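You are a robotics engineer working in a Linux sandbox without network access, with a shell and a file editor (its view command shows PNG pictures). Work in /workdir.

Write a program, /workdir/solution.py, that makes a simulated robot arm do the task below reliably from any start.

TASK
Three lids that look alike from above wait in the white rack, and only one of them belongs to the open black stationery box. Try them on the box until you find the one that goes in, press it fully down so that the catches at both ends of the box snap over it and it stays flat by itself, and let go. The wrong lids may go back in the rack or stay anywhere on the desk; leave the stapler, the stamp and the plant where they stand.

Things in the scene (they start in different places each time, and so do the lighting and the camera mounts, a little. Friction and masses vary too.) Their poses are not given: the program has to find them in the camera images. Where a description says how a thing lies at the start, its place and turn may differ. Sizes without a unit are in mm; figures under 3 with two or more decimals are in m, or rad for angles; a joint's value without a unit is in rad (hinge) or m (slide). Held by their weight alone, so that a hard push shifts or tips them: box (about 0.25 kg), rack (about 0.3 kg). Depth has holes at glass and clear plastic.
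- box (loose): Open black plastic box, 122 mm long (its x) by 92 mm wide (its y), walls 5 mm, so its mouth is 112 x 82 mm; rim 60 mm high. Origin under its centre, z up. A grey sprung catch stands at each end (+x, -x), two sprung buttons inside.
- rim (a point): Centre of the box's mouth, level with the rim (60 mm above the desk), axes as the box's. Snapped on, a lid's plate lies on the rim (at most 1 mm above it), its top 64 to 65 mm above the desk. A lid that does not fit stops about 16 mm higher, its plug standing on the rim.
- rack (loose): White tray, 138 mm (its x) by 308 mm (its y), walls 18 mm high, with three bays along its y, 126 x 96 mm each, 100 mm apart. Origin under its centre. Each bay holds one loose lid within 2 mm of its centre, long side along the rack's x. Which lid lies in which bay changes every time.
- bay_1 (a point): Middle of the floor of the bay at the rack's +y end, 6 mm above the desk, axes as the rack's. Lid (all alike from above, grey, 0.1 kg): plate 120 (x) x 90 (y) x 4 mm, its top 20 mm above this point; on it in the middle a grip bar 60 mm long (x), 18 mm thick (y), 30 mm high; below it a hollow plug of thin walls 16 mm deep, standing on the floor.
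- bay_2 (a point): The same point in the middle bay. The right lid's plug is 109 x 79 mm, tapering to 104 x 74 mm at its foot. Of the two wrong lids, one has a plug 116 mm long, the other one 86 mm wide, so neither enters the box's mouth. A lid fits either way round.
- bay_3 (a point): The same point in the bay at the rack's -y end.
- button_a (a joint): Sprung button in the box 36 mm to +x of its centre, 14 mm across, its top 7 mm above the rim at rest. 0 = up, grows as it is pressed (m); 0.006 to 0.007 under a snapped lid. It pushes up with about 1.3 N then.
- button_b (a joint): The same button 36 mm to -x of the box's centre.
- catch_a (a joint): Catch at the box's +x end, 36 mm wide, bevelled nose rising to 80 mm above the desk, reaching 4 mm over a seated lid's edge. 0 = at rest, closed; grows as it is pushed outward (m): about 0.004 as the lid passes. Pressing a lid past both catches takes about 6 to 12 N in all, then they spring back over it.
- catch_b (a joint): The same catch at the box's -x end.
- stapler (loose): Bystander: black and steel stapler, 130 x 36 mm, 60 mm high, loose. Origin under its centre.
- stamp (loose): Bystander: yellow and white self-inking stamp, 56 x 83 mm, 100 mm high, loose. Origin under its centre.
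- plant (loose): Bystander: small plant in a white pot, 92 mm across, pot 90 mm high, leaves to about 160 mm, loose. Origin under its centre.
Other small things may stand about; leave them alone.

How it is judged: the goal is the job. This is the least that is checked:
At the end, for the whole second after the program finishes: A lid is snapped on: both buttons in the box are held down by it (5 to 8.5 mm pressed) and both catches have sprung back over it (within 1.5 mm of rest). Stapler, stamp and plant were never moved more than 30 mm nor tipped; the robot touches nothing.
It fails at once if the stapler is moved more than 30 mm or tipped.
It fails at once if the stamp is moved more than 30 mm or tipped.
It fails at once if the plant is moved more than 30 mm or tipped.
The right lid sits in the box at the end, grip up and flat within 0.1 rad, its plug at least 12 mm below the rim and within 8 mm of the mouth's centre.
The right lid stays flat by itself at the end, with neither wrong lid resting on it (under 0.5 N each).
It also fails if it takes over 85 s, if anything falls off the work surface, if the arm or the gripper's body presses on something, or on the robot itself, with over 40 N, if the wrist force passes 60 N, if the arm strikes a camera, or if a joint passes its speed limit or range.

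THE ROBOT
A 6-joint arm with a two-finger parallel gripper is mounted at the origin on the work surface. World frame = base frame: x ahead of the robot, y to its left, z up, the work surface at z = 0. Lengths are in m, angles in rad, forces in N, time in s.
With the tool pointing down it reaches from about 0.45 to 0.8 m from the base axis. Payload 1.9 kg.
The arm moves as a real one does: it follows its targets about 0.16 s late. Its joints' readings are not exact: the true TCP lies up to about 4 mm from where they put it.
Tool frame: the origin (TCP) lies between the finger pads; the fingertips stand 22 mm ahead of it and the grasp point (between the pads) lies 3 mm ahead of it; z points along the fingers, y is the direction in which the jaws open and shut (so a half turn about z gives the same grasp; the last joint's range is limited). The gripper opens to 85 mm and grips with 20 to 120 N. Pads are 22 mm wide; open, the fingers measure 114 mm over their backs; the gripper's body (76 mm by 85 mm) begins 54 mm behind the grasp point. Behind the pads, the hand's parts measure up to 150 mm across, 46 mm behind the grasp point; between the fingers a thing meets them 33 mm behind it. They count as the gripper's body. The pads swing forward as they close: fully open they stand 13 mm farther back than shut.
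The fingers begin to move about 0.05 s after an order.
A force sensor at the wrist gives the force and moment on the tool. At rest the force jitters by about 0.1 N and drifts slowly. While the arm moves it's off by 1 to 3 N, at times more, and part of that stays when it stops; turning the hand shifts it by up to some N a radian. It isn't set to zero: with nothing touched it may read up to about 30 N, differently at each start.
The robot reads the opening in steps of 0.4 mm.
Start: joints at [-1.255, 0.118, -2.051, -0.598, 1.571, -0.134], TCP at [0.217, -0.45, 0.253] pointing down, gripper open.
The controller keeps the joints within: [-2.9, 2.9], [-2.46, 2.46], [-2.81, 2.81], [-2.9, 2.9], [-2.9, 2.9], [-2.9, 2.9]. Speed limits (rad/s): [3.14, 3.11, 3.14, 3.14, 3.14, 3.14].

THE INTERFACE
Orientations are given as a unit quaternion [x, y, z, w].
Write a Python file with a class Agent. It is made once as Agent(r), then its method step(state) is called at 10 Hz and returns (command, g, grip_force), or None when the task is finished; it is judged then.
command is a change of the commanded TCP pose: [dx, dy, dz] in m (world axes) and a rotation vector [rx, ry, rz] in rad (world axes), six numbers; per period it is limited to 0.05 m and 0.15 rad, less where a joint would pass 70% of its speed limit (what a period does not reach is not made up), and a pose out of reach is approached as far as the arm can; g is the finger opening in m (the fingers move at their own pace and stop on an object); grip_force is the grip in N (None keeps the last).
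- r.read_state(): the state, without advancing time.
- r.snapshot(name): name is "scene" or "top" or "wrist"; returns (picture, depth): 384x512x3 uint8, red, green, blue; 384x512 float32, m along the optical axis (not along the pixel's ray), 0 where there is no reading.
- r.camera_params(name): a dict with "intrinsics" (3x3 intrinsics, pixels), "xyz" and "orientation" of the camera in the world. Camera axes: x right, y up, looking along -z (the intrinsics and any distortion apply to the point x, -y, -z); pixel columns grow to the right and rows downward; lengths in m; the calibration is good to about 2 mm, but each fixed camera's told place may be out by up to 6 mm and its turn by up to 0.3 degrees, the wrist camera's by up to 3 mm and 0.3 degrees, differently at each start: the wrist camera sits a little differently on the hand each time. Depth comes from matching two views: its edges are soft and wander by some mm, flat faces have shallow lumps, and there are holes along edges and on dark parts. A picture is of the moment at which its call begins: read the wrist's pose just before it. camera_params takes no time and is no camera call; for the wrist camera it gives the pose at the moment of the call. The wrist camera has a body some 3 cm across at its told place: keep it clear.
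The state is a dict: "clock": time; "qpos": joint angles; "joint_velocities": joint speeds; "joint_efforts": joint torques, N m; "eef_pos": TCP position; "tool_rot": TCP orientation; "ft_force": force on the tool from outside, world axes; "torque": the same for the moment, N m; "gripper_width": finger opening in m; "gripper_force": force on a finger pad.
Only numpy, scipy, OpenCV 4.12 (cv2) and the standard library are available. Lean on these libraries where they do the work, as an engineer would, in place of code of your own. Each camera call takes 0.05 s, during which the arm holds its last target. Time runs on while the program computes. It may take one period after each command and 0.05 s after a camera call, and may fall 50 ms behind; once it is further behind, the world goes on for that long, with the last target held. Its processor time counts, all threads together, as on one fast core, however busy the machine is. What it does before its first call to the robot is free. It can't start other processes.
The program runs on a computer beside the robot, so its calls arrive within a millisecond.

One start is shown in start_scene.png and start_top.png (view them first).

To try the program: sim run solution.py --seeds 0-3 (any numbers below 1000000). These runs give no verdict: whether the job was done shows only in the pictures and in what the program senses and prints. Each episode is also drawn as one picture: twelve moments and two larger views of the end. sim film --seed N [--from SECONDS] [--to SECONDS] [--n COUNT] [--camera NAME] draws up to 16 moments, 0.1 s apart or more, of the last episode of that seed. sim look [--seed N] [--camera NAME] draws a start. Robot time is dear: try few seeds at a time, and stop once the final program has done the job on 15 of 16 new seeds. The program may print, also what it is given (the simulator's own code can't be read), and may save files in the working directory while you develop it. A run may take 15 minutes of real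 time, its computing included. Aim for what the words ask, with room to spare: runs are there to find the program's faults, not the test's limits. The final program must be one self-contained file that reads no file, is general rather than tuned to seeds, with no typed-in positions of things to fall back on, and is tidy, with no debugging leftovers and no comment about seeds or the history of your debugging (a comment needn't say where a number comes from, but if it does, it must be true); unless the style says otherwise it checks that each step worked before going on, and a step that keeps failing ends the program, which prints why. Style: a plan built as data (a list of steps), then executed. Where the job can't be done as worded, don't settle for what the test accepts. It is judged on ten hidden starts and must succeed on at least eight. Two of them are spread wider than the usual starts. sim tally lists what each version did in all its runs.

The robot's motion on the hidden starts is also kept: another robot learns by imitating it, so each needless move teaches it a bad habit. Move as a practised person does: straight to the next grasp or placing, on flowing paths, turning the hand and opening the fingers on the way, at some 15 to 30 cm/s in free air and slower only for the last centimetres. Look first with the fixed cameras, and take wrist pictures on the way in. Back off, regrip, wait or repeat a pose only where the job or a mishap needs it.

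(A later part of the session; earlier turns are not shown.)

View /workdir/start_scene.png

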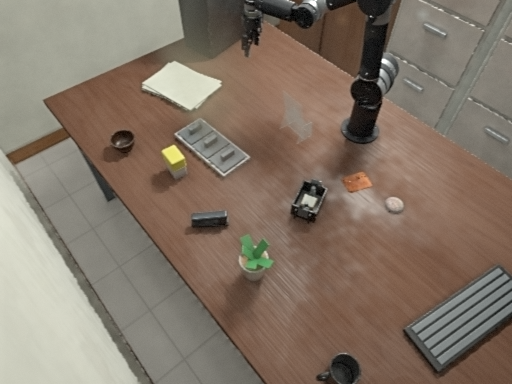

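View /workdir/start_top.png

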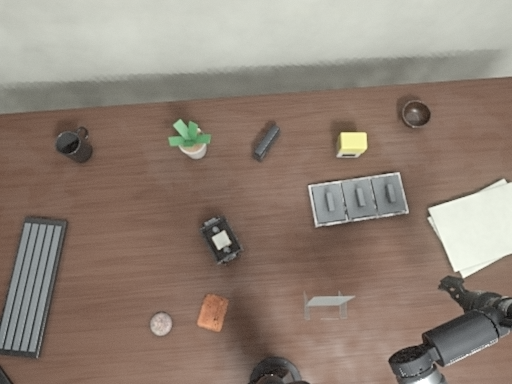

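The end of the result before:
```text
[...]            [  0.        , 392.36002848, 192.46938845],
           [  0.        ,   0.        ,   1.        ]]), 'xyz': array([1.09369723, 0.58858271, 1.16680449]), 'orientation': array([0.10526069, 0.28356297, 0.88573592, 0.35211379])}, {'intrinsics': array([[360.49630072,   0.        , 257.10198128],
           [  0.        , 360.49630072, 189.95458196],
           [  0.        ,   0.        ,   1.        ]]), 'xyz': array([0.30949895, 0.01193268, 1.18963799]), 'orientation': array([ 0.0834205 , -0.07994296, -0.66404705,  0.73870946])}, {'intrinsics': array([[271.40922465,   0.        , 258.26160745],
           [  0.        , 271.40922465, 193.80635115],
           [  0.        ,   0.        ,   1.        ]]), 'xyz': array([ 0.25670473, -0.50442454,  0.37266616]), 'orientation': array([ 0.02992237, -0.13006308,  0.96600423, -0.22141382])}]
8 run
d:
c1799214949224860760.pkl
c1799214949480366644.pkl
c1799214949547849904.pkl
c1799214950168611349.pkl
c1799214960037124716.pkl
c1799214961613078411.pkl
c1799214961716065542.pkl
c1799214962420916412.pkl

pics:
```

```bash
cd /workdir; cat > v.py <<'E'
import numpy as np, pickle, glob, cv2
from scipy.spatial.transform import Rotation as R
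def cloud(p,d):
    K=p['intrinsics'];v,u=np.indices(d.shape)
    c=np.stack([(u-K[0,2])/K[0,0]*d,-(v-K[1,2])/K[1,1]*d,-d],-1)
    return c@R.from_quat(p['orientation']).as_matrix().T+p['xyz']
if __name__=='__main__':
  ims=[];hs=[]
  for f in sorted(glob.glob('d/c*.pkl')):
    o=pickle.load(open(f,'rb'));p,im,d=o['top']
    P=cloud(p,d);h=cv2.applyColorMap(np.clip((P[...,2]+.01)/.11*255,0,255).astype('u1'),cv2.COLORMAP_TURBO);h[d==0]=0
    ims.append(im[...,::-1]);hs.append(h)
  cv2.imwrite('a.png',np.vstack([np.hstack(ims[i:i+3]) for i in (0,3,5)]))
  cv2.imwrite('b.png',np.vstack([np.hstack(hs[i:i+3]) for i in (0,3,5)]))
E
python3 v.py
```

View /workdir/a.png

View /workdir/b.png

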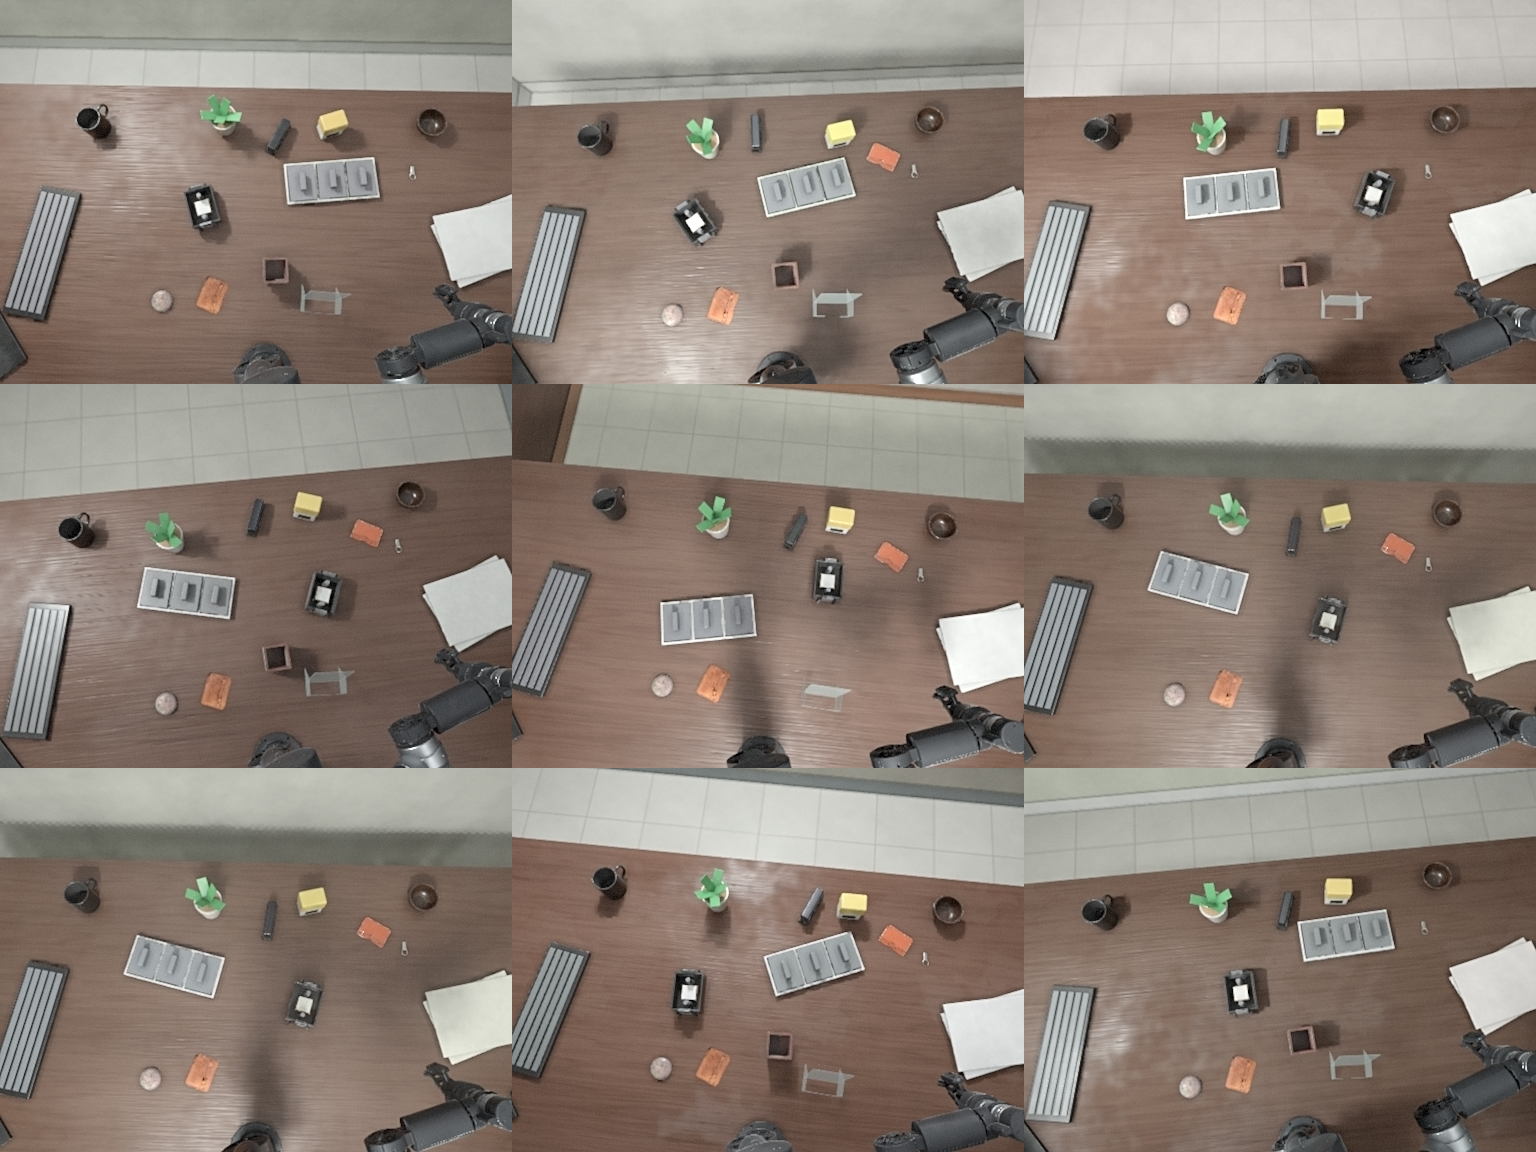

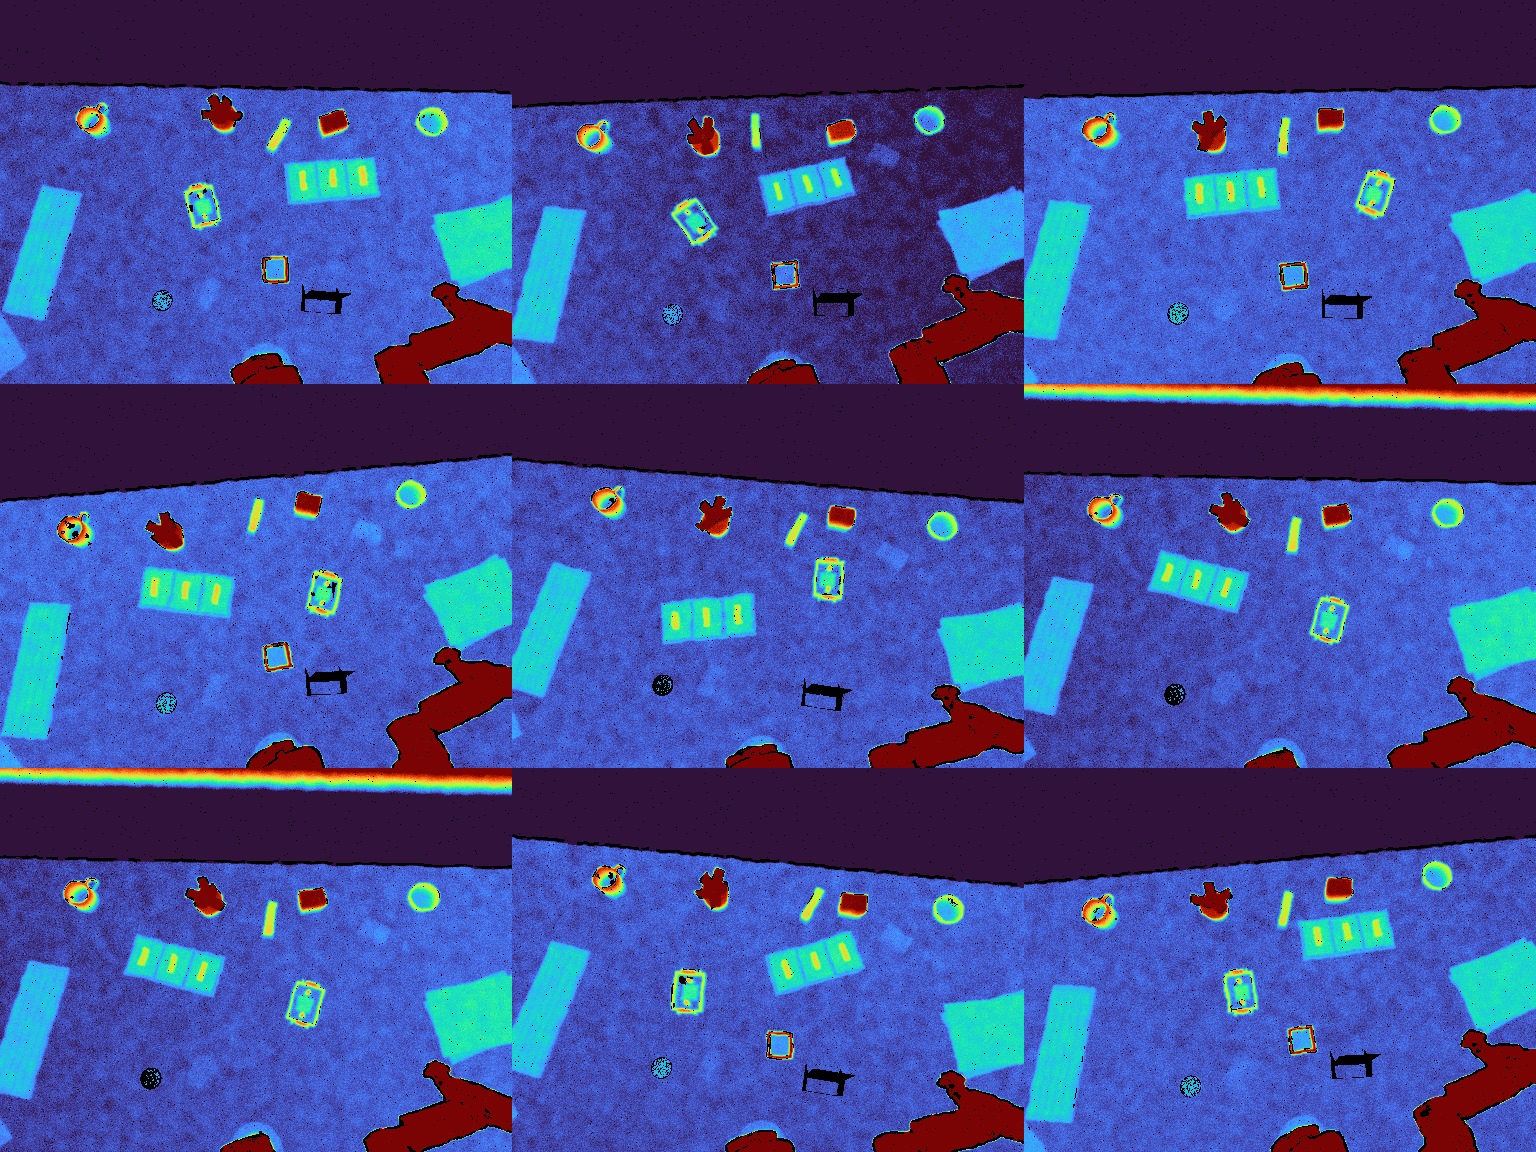

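```bash
cd /workdir; cat > coarse.py <<'E'
import cv2
import numpy as np
from scipy import ndimage, optimize
from scipy.spatial.transform import Rotation

CELL = 0.006
MAP_LO, MAP_HI = np.array([0.10, -0.70]), np.array([1.00, 0.70])
BAYS = (0.1, 0.0, -0.1)
# Shapes seen from above: blocks (x, y, half x, half y, height), later ones covering earlier ones.
RACK_SHAPE = ([(0, 0, 0.081, 0.166, 0.0), (0, 0, 0.069, 0.154, 0.018)]
              + [(0, y, 0.060, 0.045, 0.026) for y in BAYS]
              + [(0, y, 0.030, 0.009, 0.056) for y in BAYS])
BOX_SHAPE = ([(0, 0, 0.085, 0.064, 0.0), (0, 0, 0.062, 0.047, 0.058), (0, 0, 0.054, 0.039, 0.025)]
             + [(s * 0.063, 0, 0.006, 0.018, 0.075) for s in (1, -1)]
             + [(s * 0.036, 0, 0.007, 0.007, 0.060) for s in (1, -1)])


def turn2(yaw):
    return np.array([[np.cos(yaw), -np.sin(yaw)], [np.sin(yaw), np.cos(yaw)]])


def level(points):
    desk = points[np.abs(points[:, 2]) < 0.02][::7]
    for band in (0.008, 0.005, 0.004):
        plane = np.linalg.lstsq(np.c_[desk[:, :2], np.ones(len(desk))], desk[:, 2], rcond=None)[0]
        desk = desk[np.abs(desk[:, 2] - desk[:, :2] @ plane[:2] - plane[2]) < band]
    return np.c_[points[:, :2], points[:, 2] - points[:, :2] @ plane[:2] - plane[2]]


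def height_map(points):
    shape = np.round((MAP_HI - MAP_LO) / CELL).astype(int) + 1
    index = np.ravel_multi_index(np.round((points[:, :2] - MAP_LO) / CELL).astype(int).T, shape)
    count = np.bincount(index, minlength=shape.prod()).reshape(shape)
    total = np.bincount(index, points[:, 2], shape.prod()).reshape(shape)
    nearest = ndimage.distance_transform_edt(count == 0, return_distances=False, return_indices=True)
    return (total / np.maximum(count, 1))[tuple(nearest)].astype(np.float32)


def shape_height(shape, local):
    height = np.zeros(local.shape[:-1])
    for x, y, hx, hy, top in shape:
        inside = np.minimum(hx - np.abs(local[..., 0] - x), hy - np.abs(local[..., 1] - y))
        height += np.clip(0.5 + inside / CELL, 0, 1) * (top - height)
    return height


def templates(shape):
    half = np.array(shape[0][2:4])
    out = []
    for yaw in np.radians(np.arange(-90, 90, 7.5)):
        n = np.ceil(np.abs(turn2(yaw)) @ half / CELL).astype(int)
        local = np.moveaxis(np.mgrid[-n[0]:n[0] + 1, -n[1]:n[1] + 1], 0, -1) * CELL @ turn2(yaw)
        mask = (np.abs(local) <= half).all(-1).astype(np.float32)
        out.append((yaw, n, shape_height(shape, local).astype(np.float32), mask))
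    return out


def locate(shape, bank, heights, points):
    best = (np.inf, None)
    heights = np.minimum(heights, 0.09)
    for yaw, n, template, mask in bank:
        cost, _, (col, row), _ = cv2.minMaxLoc(cv2.matchTemplate(heights, template, cv2.TM_SQDIFF, mask=mask))
        if cost / mask.sum() < best[0]:
            best = (cost / mask.sum(), np.r_[MAP_LO + (n + (row, col)) * CELL, yaw])
    pose = best[1]
    near = points[(np.abs((points[:, :2] - pose[:2]) @ turn2(pose[2])) < shape[0][2:4]).all(1)]
    fit = optimize.least_squares(
        lambda p: shape_height(shape, (near[:, :2] - p[:2]) @ turn2(p[2])) - near[:, 2],
        pose, loss="soft_l1", f_scale=0.005, x_scale=(0.005, 0.005, 0.05), max_nfev=12)
    return fit.x, np.abs(fit.fun).mean(), best[0]**.5
E
cat > t1.py <<'E'
from v import *; from coarse import *; import time
cv2.setNumThreads(1)
B=[templates(s) for s in (RACK_SHAPE,BOX_SHAPE)]
np.set_printoptions(precision=4,suppress=True)
for f in sorted(glob.glob('d/c*.pkl')):
    o=pickle.load(open(f,'rb'))
    for c in ('top','scene'):
        t=time.process_time();p,im,d=o[c]
        P=cloud(p,d)[d>0];P=P[((P[:,:2]>MAP_LO)&(P[:,:2]<MAP_HI)).all(1)&(P[:,2]>-.03)]
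        P=level(P);H=height_map(P)
        print(c,*[np.r_[locate(s,b,H,P)] for s,b in zip((RACK_SHAPE,BOX_SHAPE),B)],round(time.process_time()-t,2))
st=o['st'];p=o['wrist'][0];T=R.from_quat(st['tool_rot'])
print(T.inv().apply(p['xyz']-st['eef_pos']),(T.inv()*R.from_quat(p['orientation'])).as_matrix())
cv2.imwrite('a.png',cv2.resize(o['wrist'][1][...,::-1],None,fx=2,fy=2))
E
OPENBLAS_NUM_THREADS=1 python3 t1.py
```

View /workdir/a.png

```text
top [ 0.6096 -0.2159  0.1042  0.0032  0.0046] [0.5081 0.2138 0.2956 0.0102 0.0163] 0.53
scene [ 0.6077 -0.2136  0.1125  0.0047  0.0058] [0.506  0.2121 0.299  0.0124 0.0164] 0.45
top [ 0.599  -0.1049  0.2011  0.0031  0.0054] [0.4874 0.2719 0.5821 0.0108 0.0159] 0.36
scene [ 0.5983 -0.1158  0.1965  0.0043  0.006 ] [0.4884 0.2616 0.592  0.0129 0.0172] 0.29
top [0.5862 0.1726 0.0847 0.003  0.0051] [ 0.5656 -0.2973 -0.4131  0.0109  0.0149] 0.32
scene [0.5732 0.1718 0.0837 0.0037 0.0058] [ 0.797  -0.5618  1.2828  0.0134  0.0174] 0.33
top [ 0.5569  0.2505 -0.218   0.0032  0.0054] [ 0.5023 -0.2043 -0.3597  0.0095  0.0149] 0.41
scene [ 0.5434  0.2537 -0.2312  0.004   0.0053] [ 0.7988 -0.5624  1.1555  0.0143  0.0177] 0.29
top [0.4238 0.217  0.1819 0.0031 0.0051] [ 0.5842 -0.1716 -0.0274  0.0096  0.0143] 0.28
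scene [0.4233 0.218  0.2017 0.004  0.0057] [0.4406 0.1138 0.2734 0.0128 0.0182] 0.28
top [ 0.5624  0.2816 -0.2347  0.0031  0.0044] [ 0.4436 -0.152  -0.2803  0.0109  0.015 ] 0.33
scene [ 0.5663  0.2828 -0.2371  0.0037  0.005 ] [ 0.5848  0.3774 -0.2618  0.0122  0.018 ] 0.29
top [ 0.5883 -0.1181  0.4005  0.003   0.0041] [0.4437 0.2792 0.0541 0.01   0.0165] 0.34
scene [ 0.5795 -0.1145  0.3982  0.0041  0.0052] [0.4385 0.2809 0.0214 0.0122 0.0172] 0.34
top [ 0.6406 -0.2164  0.0431  0.0033  0.0055] [0.4795 0.1534 0.0591 0.0096 0.0154] 0.38
scene [ 0.642  -0.2197  0.0467  0.0043  0.0061] [0.4763 0.1473 0.0753 0.0134 0.018 ] 0.34
[ 0.0659 -0.0118 -0.12  ] [[ 0.0008  0.9647  0.2634]
 [ 1.     -0.0007 -0.0006]
 [-0.0004  0.2634 -0.9647]]
```

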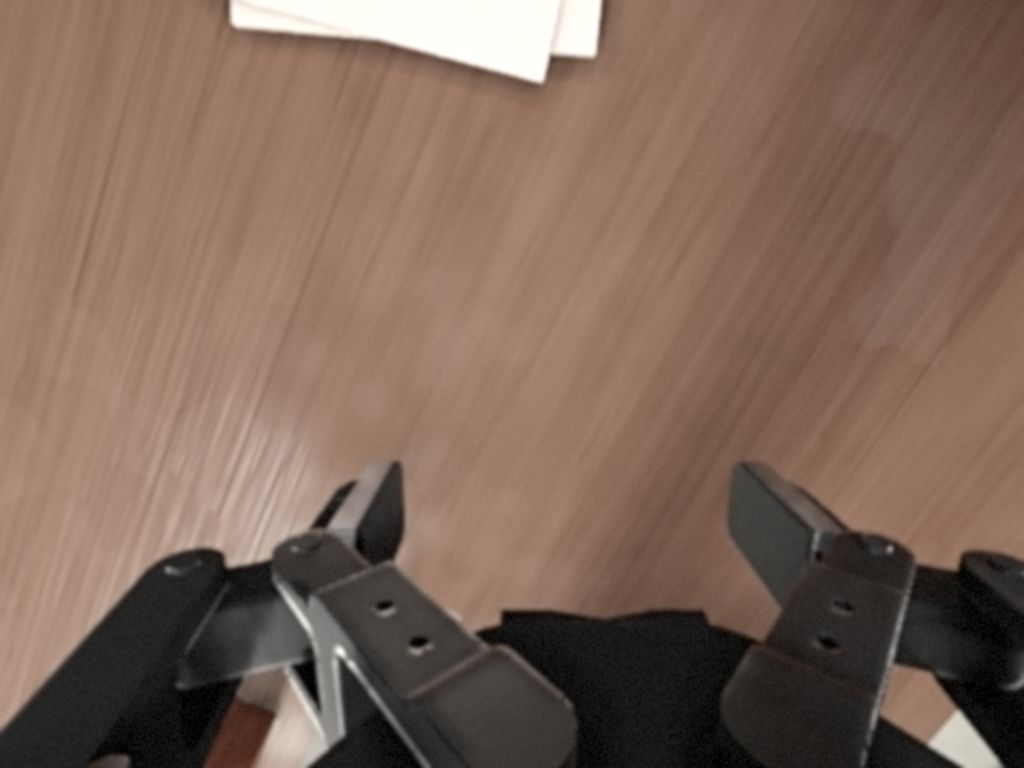

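```bash
cd /workdir; cp coarse.py p1.py; cat >> p1.py <<'E'
import pickle,time
def cloud(p,d):
    K=p['intrinsics'];v,u=np.indices(d.shape)
    c=np.stack([(u-K[0,2])/K[0,0]*d,-(v-K[1,2])/K[1,1]*d,-d],-1)
    return c@Rotation.from_quat(p['orientation']).as_matrix().T+p['xyz']
class Agent:
    def __init__(s,r):
        s.r=r;s.B=[templates(x) for x in (RACK_SHAPE,BOX_SHAPE)];s.g=s.run();s.log=[];s.w=.085;s.tr=[]
    def step(s,st):
        s.st=st;return next(s.g,None)
    def snap(s,tag):
        st=s.r.read_state();p=s.r.camera_params('wrist');s.log.append((tag,st,p)+tuple(s.r.snapshot('wrist')))
    def go(s,goal,T,tag,every=3):
        a=s.c.copy();goal=np.array(goal);n=int(T*10)
        for i in range(1,n+5):
            u=min(1,i/n);c=a+(goal-a)*(3*u*u-2*u**3);d=c-s.c;s.c=c
            if i%every==0:s.snap(tag)
            s.tr.append(np.r_[s.st['clock'],c,s.st['eef_pos'],s.st['ft_force'],s.st['gripper_width']])
            yield np.r_[d[:3],0,0,d[3]],s.w,60
        s.snap(tag+'_end')
    def run(s):
        p=s.r.camera_params('top');im,d=s.r.snapshot('top')
        P=cloud(p,d)[d>0];P=P[((P[:,:2]>MAP_LO)&(P[:,:2]<MAP_HI)).all(1)&(P[:,2]>-.03)]
        P=level(P);H=height_map(P)
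        rack,box=[locate(x,b,H,P)[0] for x,b in zip((RACK_SHAPE,BOX_SHAPE),s.B)]
        x=Rotation.from_quat(s.st['tool_rot']).as_matrix()[:,0]
        s.c=np.r_[s.st['eef_pos'],np.arctan2(x[1],x[0])]
        lid=rack[:2]
        yield from s.go([*box[:2],.2,box[2]],3.5,'box')
        yield from s.go([*box[:2],.13,box[2]],.8,'boxlow')
        s.w=.05
        yield from s.go([*lid,.16,rack[2]],2.4,'rack')
        yield from s.go([*lid,.055,rack[2]],1.4,'down')
        s.w=0
        yield from s.go(s.c,.5,'grip',9)
        yield from s.go([*lid,.18,rack[2]],1.2,'up')
        yield from s.go([*box[:2],.18,box[2]],2.4,'carry',2)
        yield from s.go([*box[:2],.14,box[2]],.6,'over')
        pickle.dump((rack,box,s.log,np.array(s.tr)),open('d/w%d.pkl'%(box[0]*1000),'wb'))
E
sim run p1.py --seeds 1-2; ls d pics
cat > t2.py <<'E'
from v import *
np.set_printoptions(precision=4,suppress=True,linewidth=160)
f=sorted(glob.glob('d/w*.pkl'))[0]
rack,box,log,tr=pickle.load(open(f,'rb'))
print(tr[:42]);print([(i,l[0]) for i,l in enumerate(log)])
ims=[cv2.putText(cv2.resize(l[3][...,::-1],None,fx=.5,fy=.5),f'{i}{l[0]}',(3,14),0,.5,(0,255,255)) for i,l in enumerate(log)][6:]
ims+=[ims[0]*0]*(-len(ims)%7)
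cv2.imwrite('a.png',np.vstack([np.hstack(ims[i:i+7]) for i in range(0,len(ims),7)]))
E
python3 t2.py
```

View /workdir/a.png

```text
seed 1: stopped at 19.27 s: the program stopped with an error, or used up its computing time (19.27 s, 0.07 s of it while the program computed)
  peaks (forces smoothed over 0.04 s; joint_speed as a share of its limit): {'wrist_N': 6.34, 'joint_speed': 0.28}
  printed:
    Traceback (most recent call last):
      File "/workdir/p1.py", line 80, in step
        s.st=st;return next(s.g,None)
                       ~~~~^^^^^^^^^^
      File "/workdir/p1.py", line 109, in run
        pickle.dump((rack,box,s.log,np.array(s.tr)),open('d/w%d.pkl'%(box[0]*1000),'wb'))
        ~~~~~~~~~~~^^^^^^^^^^^^^^^^^^^^^^^^^^^^^^^^^^^^^^^^^^^^^^^^^^^^^^^^^^^^^^^^^^^^^^
    OSError: [Errno 27] File too large
seed 2: stopped at 19.25 s: the program stopped with an error, or used up its computing time (19.25 s, 0.05 s of it while the program computed)
  peaks (forces smoothed over 0.04 s; joint_speed as a share of its limit): {'wrist_N': 3.85, 'joint_speed': 0.17}
  printed:
    Traceback (most recent call last):
      File "/workdir/p1.py", line 80, in step
        s.st=st;return next(s.g,None)
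                       ~~~~^^^^^^^^^^
      File "/workdir/p1.py", line 109, in run
        pickle.dump((rack,box,s.log,np.array(s.tr)),open('d/w%d.pkl'%(box[0]*1000),'wb'))
        ~~~~~~~~~~~^^^^^^^^^^^^^^^^^^^^^^^^^^^^^^^^^^^^^^^^^^^^^^^^^^^^^^^^^^^^^^^^^^^^^^
    OSError: [Errno 27] File too large
seed 1 drawn, picture: /workdir/pics/film_10_1.png
seed 2 drawn, picture: /workdir/pics/film_10_2.png
2 run
d:
c1799214949224860760.pkl
c1799214949480366644.pkl
c1799214949547849904.pkl
c1799214950168611349.pkl
c1799214960037124716.pkl
c1799214961613078411.pkl
c1799214961716065542.pkl
c1799214962420916412.pkl
w487.pkl
w502.pkl

pics:
film_10_1.png
film_10_2.png
Traceback (most recent call last):
  File "/workdir/t2.py", line 4, in <module>
    rack,box,log,tr=pickle.load(open(f,'rb'))
                    ~~~~~~~~~~~^^^^^^^^^^^^^^
_pickle.UnpicklingError: pickle data was truncated
```

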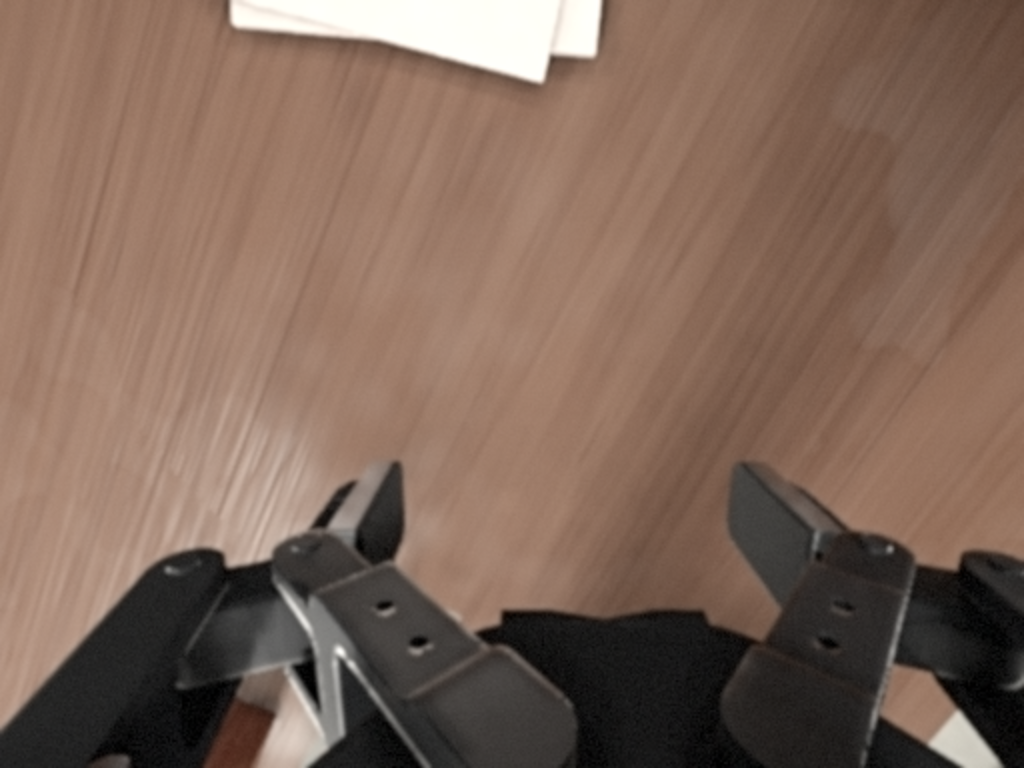

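```bash
cd /workdir; ls -la d/w*; rm d/w*; python3 - <<'E'
s=open('p1.py').read()
s=s.replace("""pickle.dump((rack,box,s.log,np.array(s.tr)),open('d/w%d.pkl'%(box[0]*1000),'wb'))""","""pickle.dump((rack,box,np.array(s.tr)),open('d/w%d.pkl'%(box[0]*1000),'wb'))
        for i,l in enumerate(s.log[7:]): pickle.dump(l,open('d/f%d_%02d.pkl'%(box[0]*1000,i),'wb'))""")
open('p1.py','w').write(s)
E
sim run p1.py --seeds 1-2
cat > t2.py <<'E'
from v import *
np.set_printoptions(precision=4,suppress=True,linewidth=160)
rack,box,tr=pickle.load(open('d/w487.pkl','rb'))
log=[pickle.load(open(f,'rb')) for f in sorted(glob.glob('d/f487*'))]
print(tr[:42])
ims=[cv2.putText(cv2.resize(l[3][...,::-1],None,fx=.5,fy=.5),f'{i}{l[0]}',(3,14),0,.5,(0,255,255)) for i,l in enumerate(log)]
ims+=[ims[0]*0]*(-len(ims)%7)
cv2.imwrite('a.png',np.vstack([np.hstack(ims[i:i+7]) for i in range(0,len(ims),7)]))
E
python3 t2.py
```

View /workdir/a.png

```text
-rw-r--r-- 1 agent agent 67108864 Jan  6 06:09 d/w487.pkl
-rw-r--r-- 1 agent agent 67108864 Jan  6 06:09 d/w502.pkl
seed 1: ran (20.55 s, 0.05 s of it while the program computed)
  peaks (forces smoothed over 0.04 s; joint_speed as a share of its limit): {'wrist_N': 6.34, 'joint_speed': 0.28}
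seed 2: ran (20.56 s, 0.06 s of it while the program computed)
  peaks (forces smoothed over 0.04 s; joint_speed as a share of its limit): {'wrist_N': 3.85, 'joint_speed': 0.17}
seed 1 drawn, picture: /workdir/pics/film_12_1.png
seed 2 drawn, picture: /workdir/pics/film_12_2.png
2 run
[[  0.       0.218   -0.4483   0.2527  -1.1169   0.2173  -0.45     0.2528   2.4645 -14.9699  -6.8865   0.0853]
 [  0.2      0.2199  -0.4432   0.2523  -1.1047   0.2173  -0.45     0.2528   2.3686 -15.0571  -7.0576   0.085 ]
 [  0.3      0.223   -0.435    0.2517  -1.0851   0.2173  -0.4498   0.2527   2.1124 -15.5792  -6.6544   0.085 ]
 [  0.45     0.2271  -0.4239   0.2509  -1.0585   0.2186  -0.4446   0.2519   1.9474 -15.1524  -6.7135   0.085 ]
 [  0.55     0.2323  -0.41     0.2499  -1.0254   0.2212  -0.4388   0.2519   2.6789 -14.3516  -6.0194   0.085 ]
 [  0.65     0.2385  -0.3937   0.2487  -0.9862   0.225   -0.4292   0.2514   2.5076 -15.1087  -7.8399   0.085 ]
 [  0.8      0.2455  -0.3749   0.2473  -0.9415   0.2314  -0.4125   0.2506   2.2963 -15.4413  -6.6943   0.085 ]
 [  0.9      0.2533  -0.3541   0.2458  -0.8917   0.2363  -0.4007   0.2499   2.4382 -15.0569  -6.874    0.085 ]
 [  1.       0.2618  -0.3313   0.2441  -0.8374   0.2425  -0.384    0.2484   2.6814 -15.4649  -5.7251   0.085 ]
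 [  1.15     0.2709  -0.3069   0.2423  -0.7789   0.2519  -0.3584   0.2468   1.469  -15.3945  -8.0976   0.085 ]
 [  1.25     0.2807  -0.2809   0.2404  -0.7168   0.2587  -0.3415   0.2456   2.7777 -15.1206  -6.6548   0.085 ]
 [  1.35     0.2909  -0.2536   0.2384  -0.6515   0.267   -0.3192   0.2438   2.7294 -14.784   -6.2752   0.085 ]
 [  1.5      0.3015  -0.2252   0.2363  -0.5836   0.2789  -0.2867   0.2416   2.6883 -14.7518  -7.2176   0.085 ]
 [  1.6      0.3125  -0.1958   0.2342  -0.5135   0.2871  -0.2659   0.2401   1.8621 -12.779   -8.376    0.085 ]
 [  1.7      0.3238  -0.1658   0.232   -0.4418   0.2969  -0.2398   0.2381   1.85   -15.0294  -7.54     0.085 ]
 [  1.85     0.3352  -0.1353   0.2298  -0.3688   0.3104  -0.2027   0.2355   3.6233 -13.495   -4.2936   0.085 ]
 [  1.95     0.3467  -0.1044   0.2275  -0.2951   0.3195  -0.1796   0.2339   4.6814 -13.3016  -7.6183   0.085 ]
 [  2.05     0.3583  -0.0735   0.2253  -0.2212   0.3302  -0.1514   0.2318   2.8975 -13.2985  -6.3814   0.085 ]
 [  2.2      0.3699  -0.0427   0.223   -0.1475   0.3446  -0.1121   0.2302   4.1319 -12.4782  -8.2058   0.085 ]
 [  2.3      0.3813  -0.0121   0.2208  -0.0745   0.3537  -0.0879   0.229    4.9694 -13.1864  -6.1708   0.085 ]
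 [  2.4      0.3926   0.0179   0.2186  -0.0027   0.3629  -0.0586   0.2249   3.5383 -14.3153  -5.3674   0.085 ]
 [  2.55     0.4035   0.0472   0.2164   0.0673   0.3768  -0.0195   0.2214   3.1012 -12.6036  -7.9206   0.085 ]
 [  2.65     0.4142   0.0757   0.2144   0.1352   0.3856   0.0041   0.2201   3.6189 -12.6054  -5.6598   0.085 ]
 [  2.75     0.4244   0.103    0.2124   0.2005   0.3962   0.0314   0.2184   3.0931 -13.1902  -4.8306   0.085 ]
 [  2.9      0.4341   0.1289   0.2105   0.2626   0.4096   0.0682   0.2153   2.6855 -12.1665  -6.9451   0.085 ]
 [  3.       0.4433   0.1534   0.2087   0.3211   0.4175   0.0898   0.214    1.6725 -13.0774  -7.0071   0.085 ]
 [  3.1      0.4518   0.1762   0.207    0.3755   0.427    0.1144   0.2125   3.1347 -12.6025  -7.1962   0.085 ]
 [  3.25     0.4596   0.197    0.2055   0.4252   0.439    0.1467   0.2098   3.654  -11.0248  -8.1288   0.085 ]
 [  3.35     0.4666   0.2157   0.2041   0.47     0.4458   0.1649   0.209    1.5094 -13.3812  -7.4854   0.085 ]
 [  3.45     0.4728   0.2321   0.2029   0.5091   0.4545   0.1853   0.2088   2.9089 -11.4073  -5.6718   0.085 ]
 [  3.6      0.4779   0.246    0.2019   0.5423   0.464    0.2107   0.2067   2.9164 -11.839   -8.3773   0.085 ]
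 [  3.7      0.4821   0.2571   0.2011   0.5689   0.4686   0.224    0.2058   2.5349 -12.2961  -7.8708   0.085 ]
 [  3.8      0.4852   0.2653   0.2005   0.5885   0.4741   0.238    0.205    3.8611 -11.7437  -6.698    0.085 ]
 [  3.95     0.4871   0.2704   0.2001   0.6006   0.4801   0.2539   0.2034   1.8208 -11.7661  -8.5187   0.085 ]
 [  4.05     0.4877   0.2721   0.2      0.6047   0.4829   0.2609   0.2023   2.7843 -10.6914  -6.7845   0.085 ]
 [  4.15     0.4877   0.2721   0.2      0.6047   0.4857   0.2669   0.2016   3.1865 -11.5334  -6.5847   0.085 ]
 [  4.3      0.4877   0.2721   0.2      0.6047   0.4874   0.271    0.2007   2.746  -11.2168  -6.9164   0.085 ]
 [  4.4      0.4877   0.2721   0.2      0.6047   0.4876   0.2715   0.2006   2.5133 -11.4816  -6.6916   0.085 ]
 [  4.5      0.4877   0.2721   0.2      0.6047   0.4877   0.2716   0.2007   2.708  -11.2895  -6.5391   0.085 ]
 [  4.65     0.4877   0.2721   0.197    0.6047   0.4878   0.2717   0.2007   2.6452 -11.7802  -6.7942   0.085 ]
 [  4.8      0.4877   0.2721   0.1891   0.6047   0.4878   0.2718   0.2004   2.7378 -11.2694  -6.5603   0.085 ]
 [  4.9      0.4877   0.2721   0.1779   0.6047   0.4879   0.2719   0.1988   2.2875 -11.5921  -6.8067   0.085 ]]
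```

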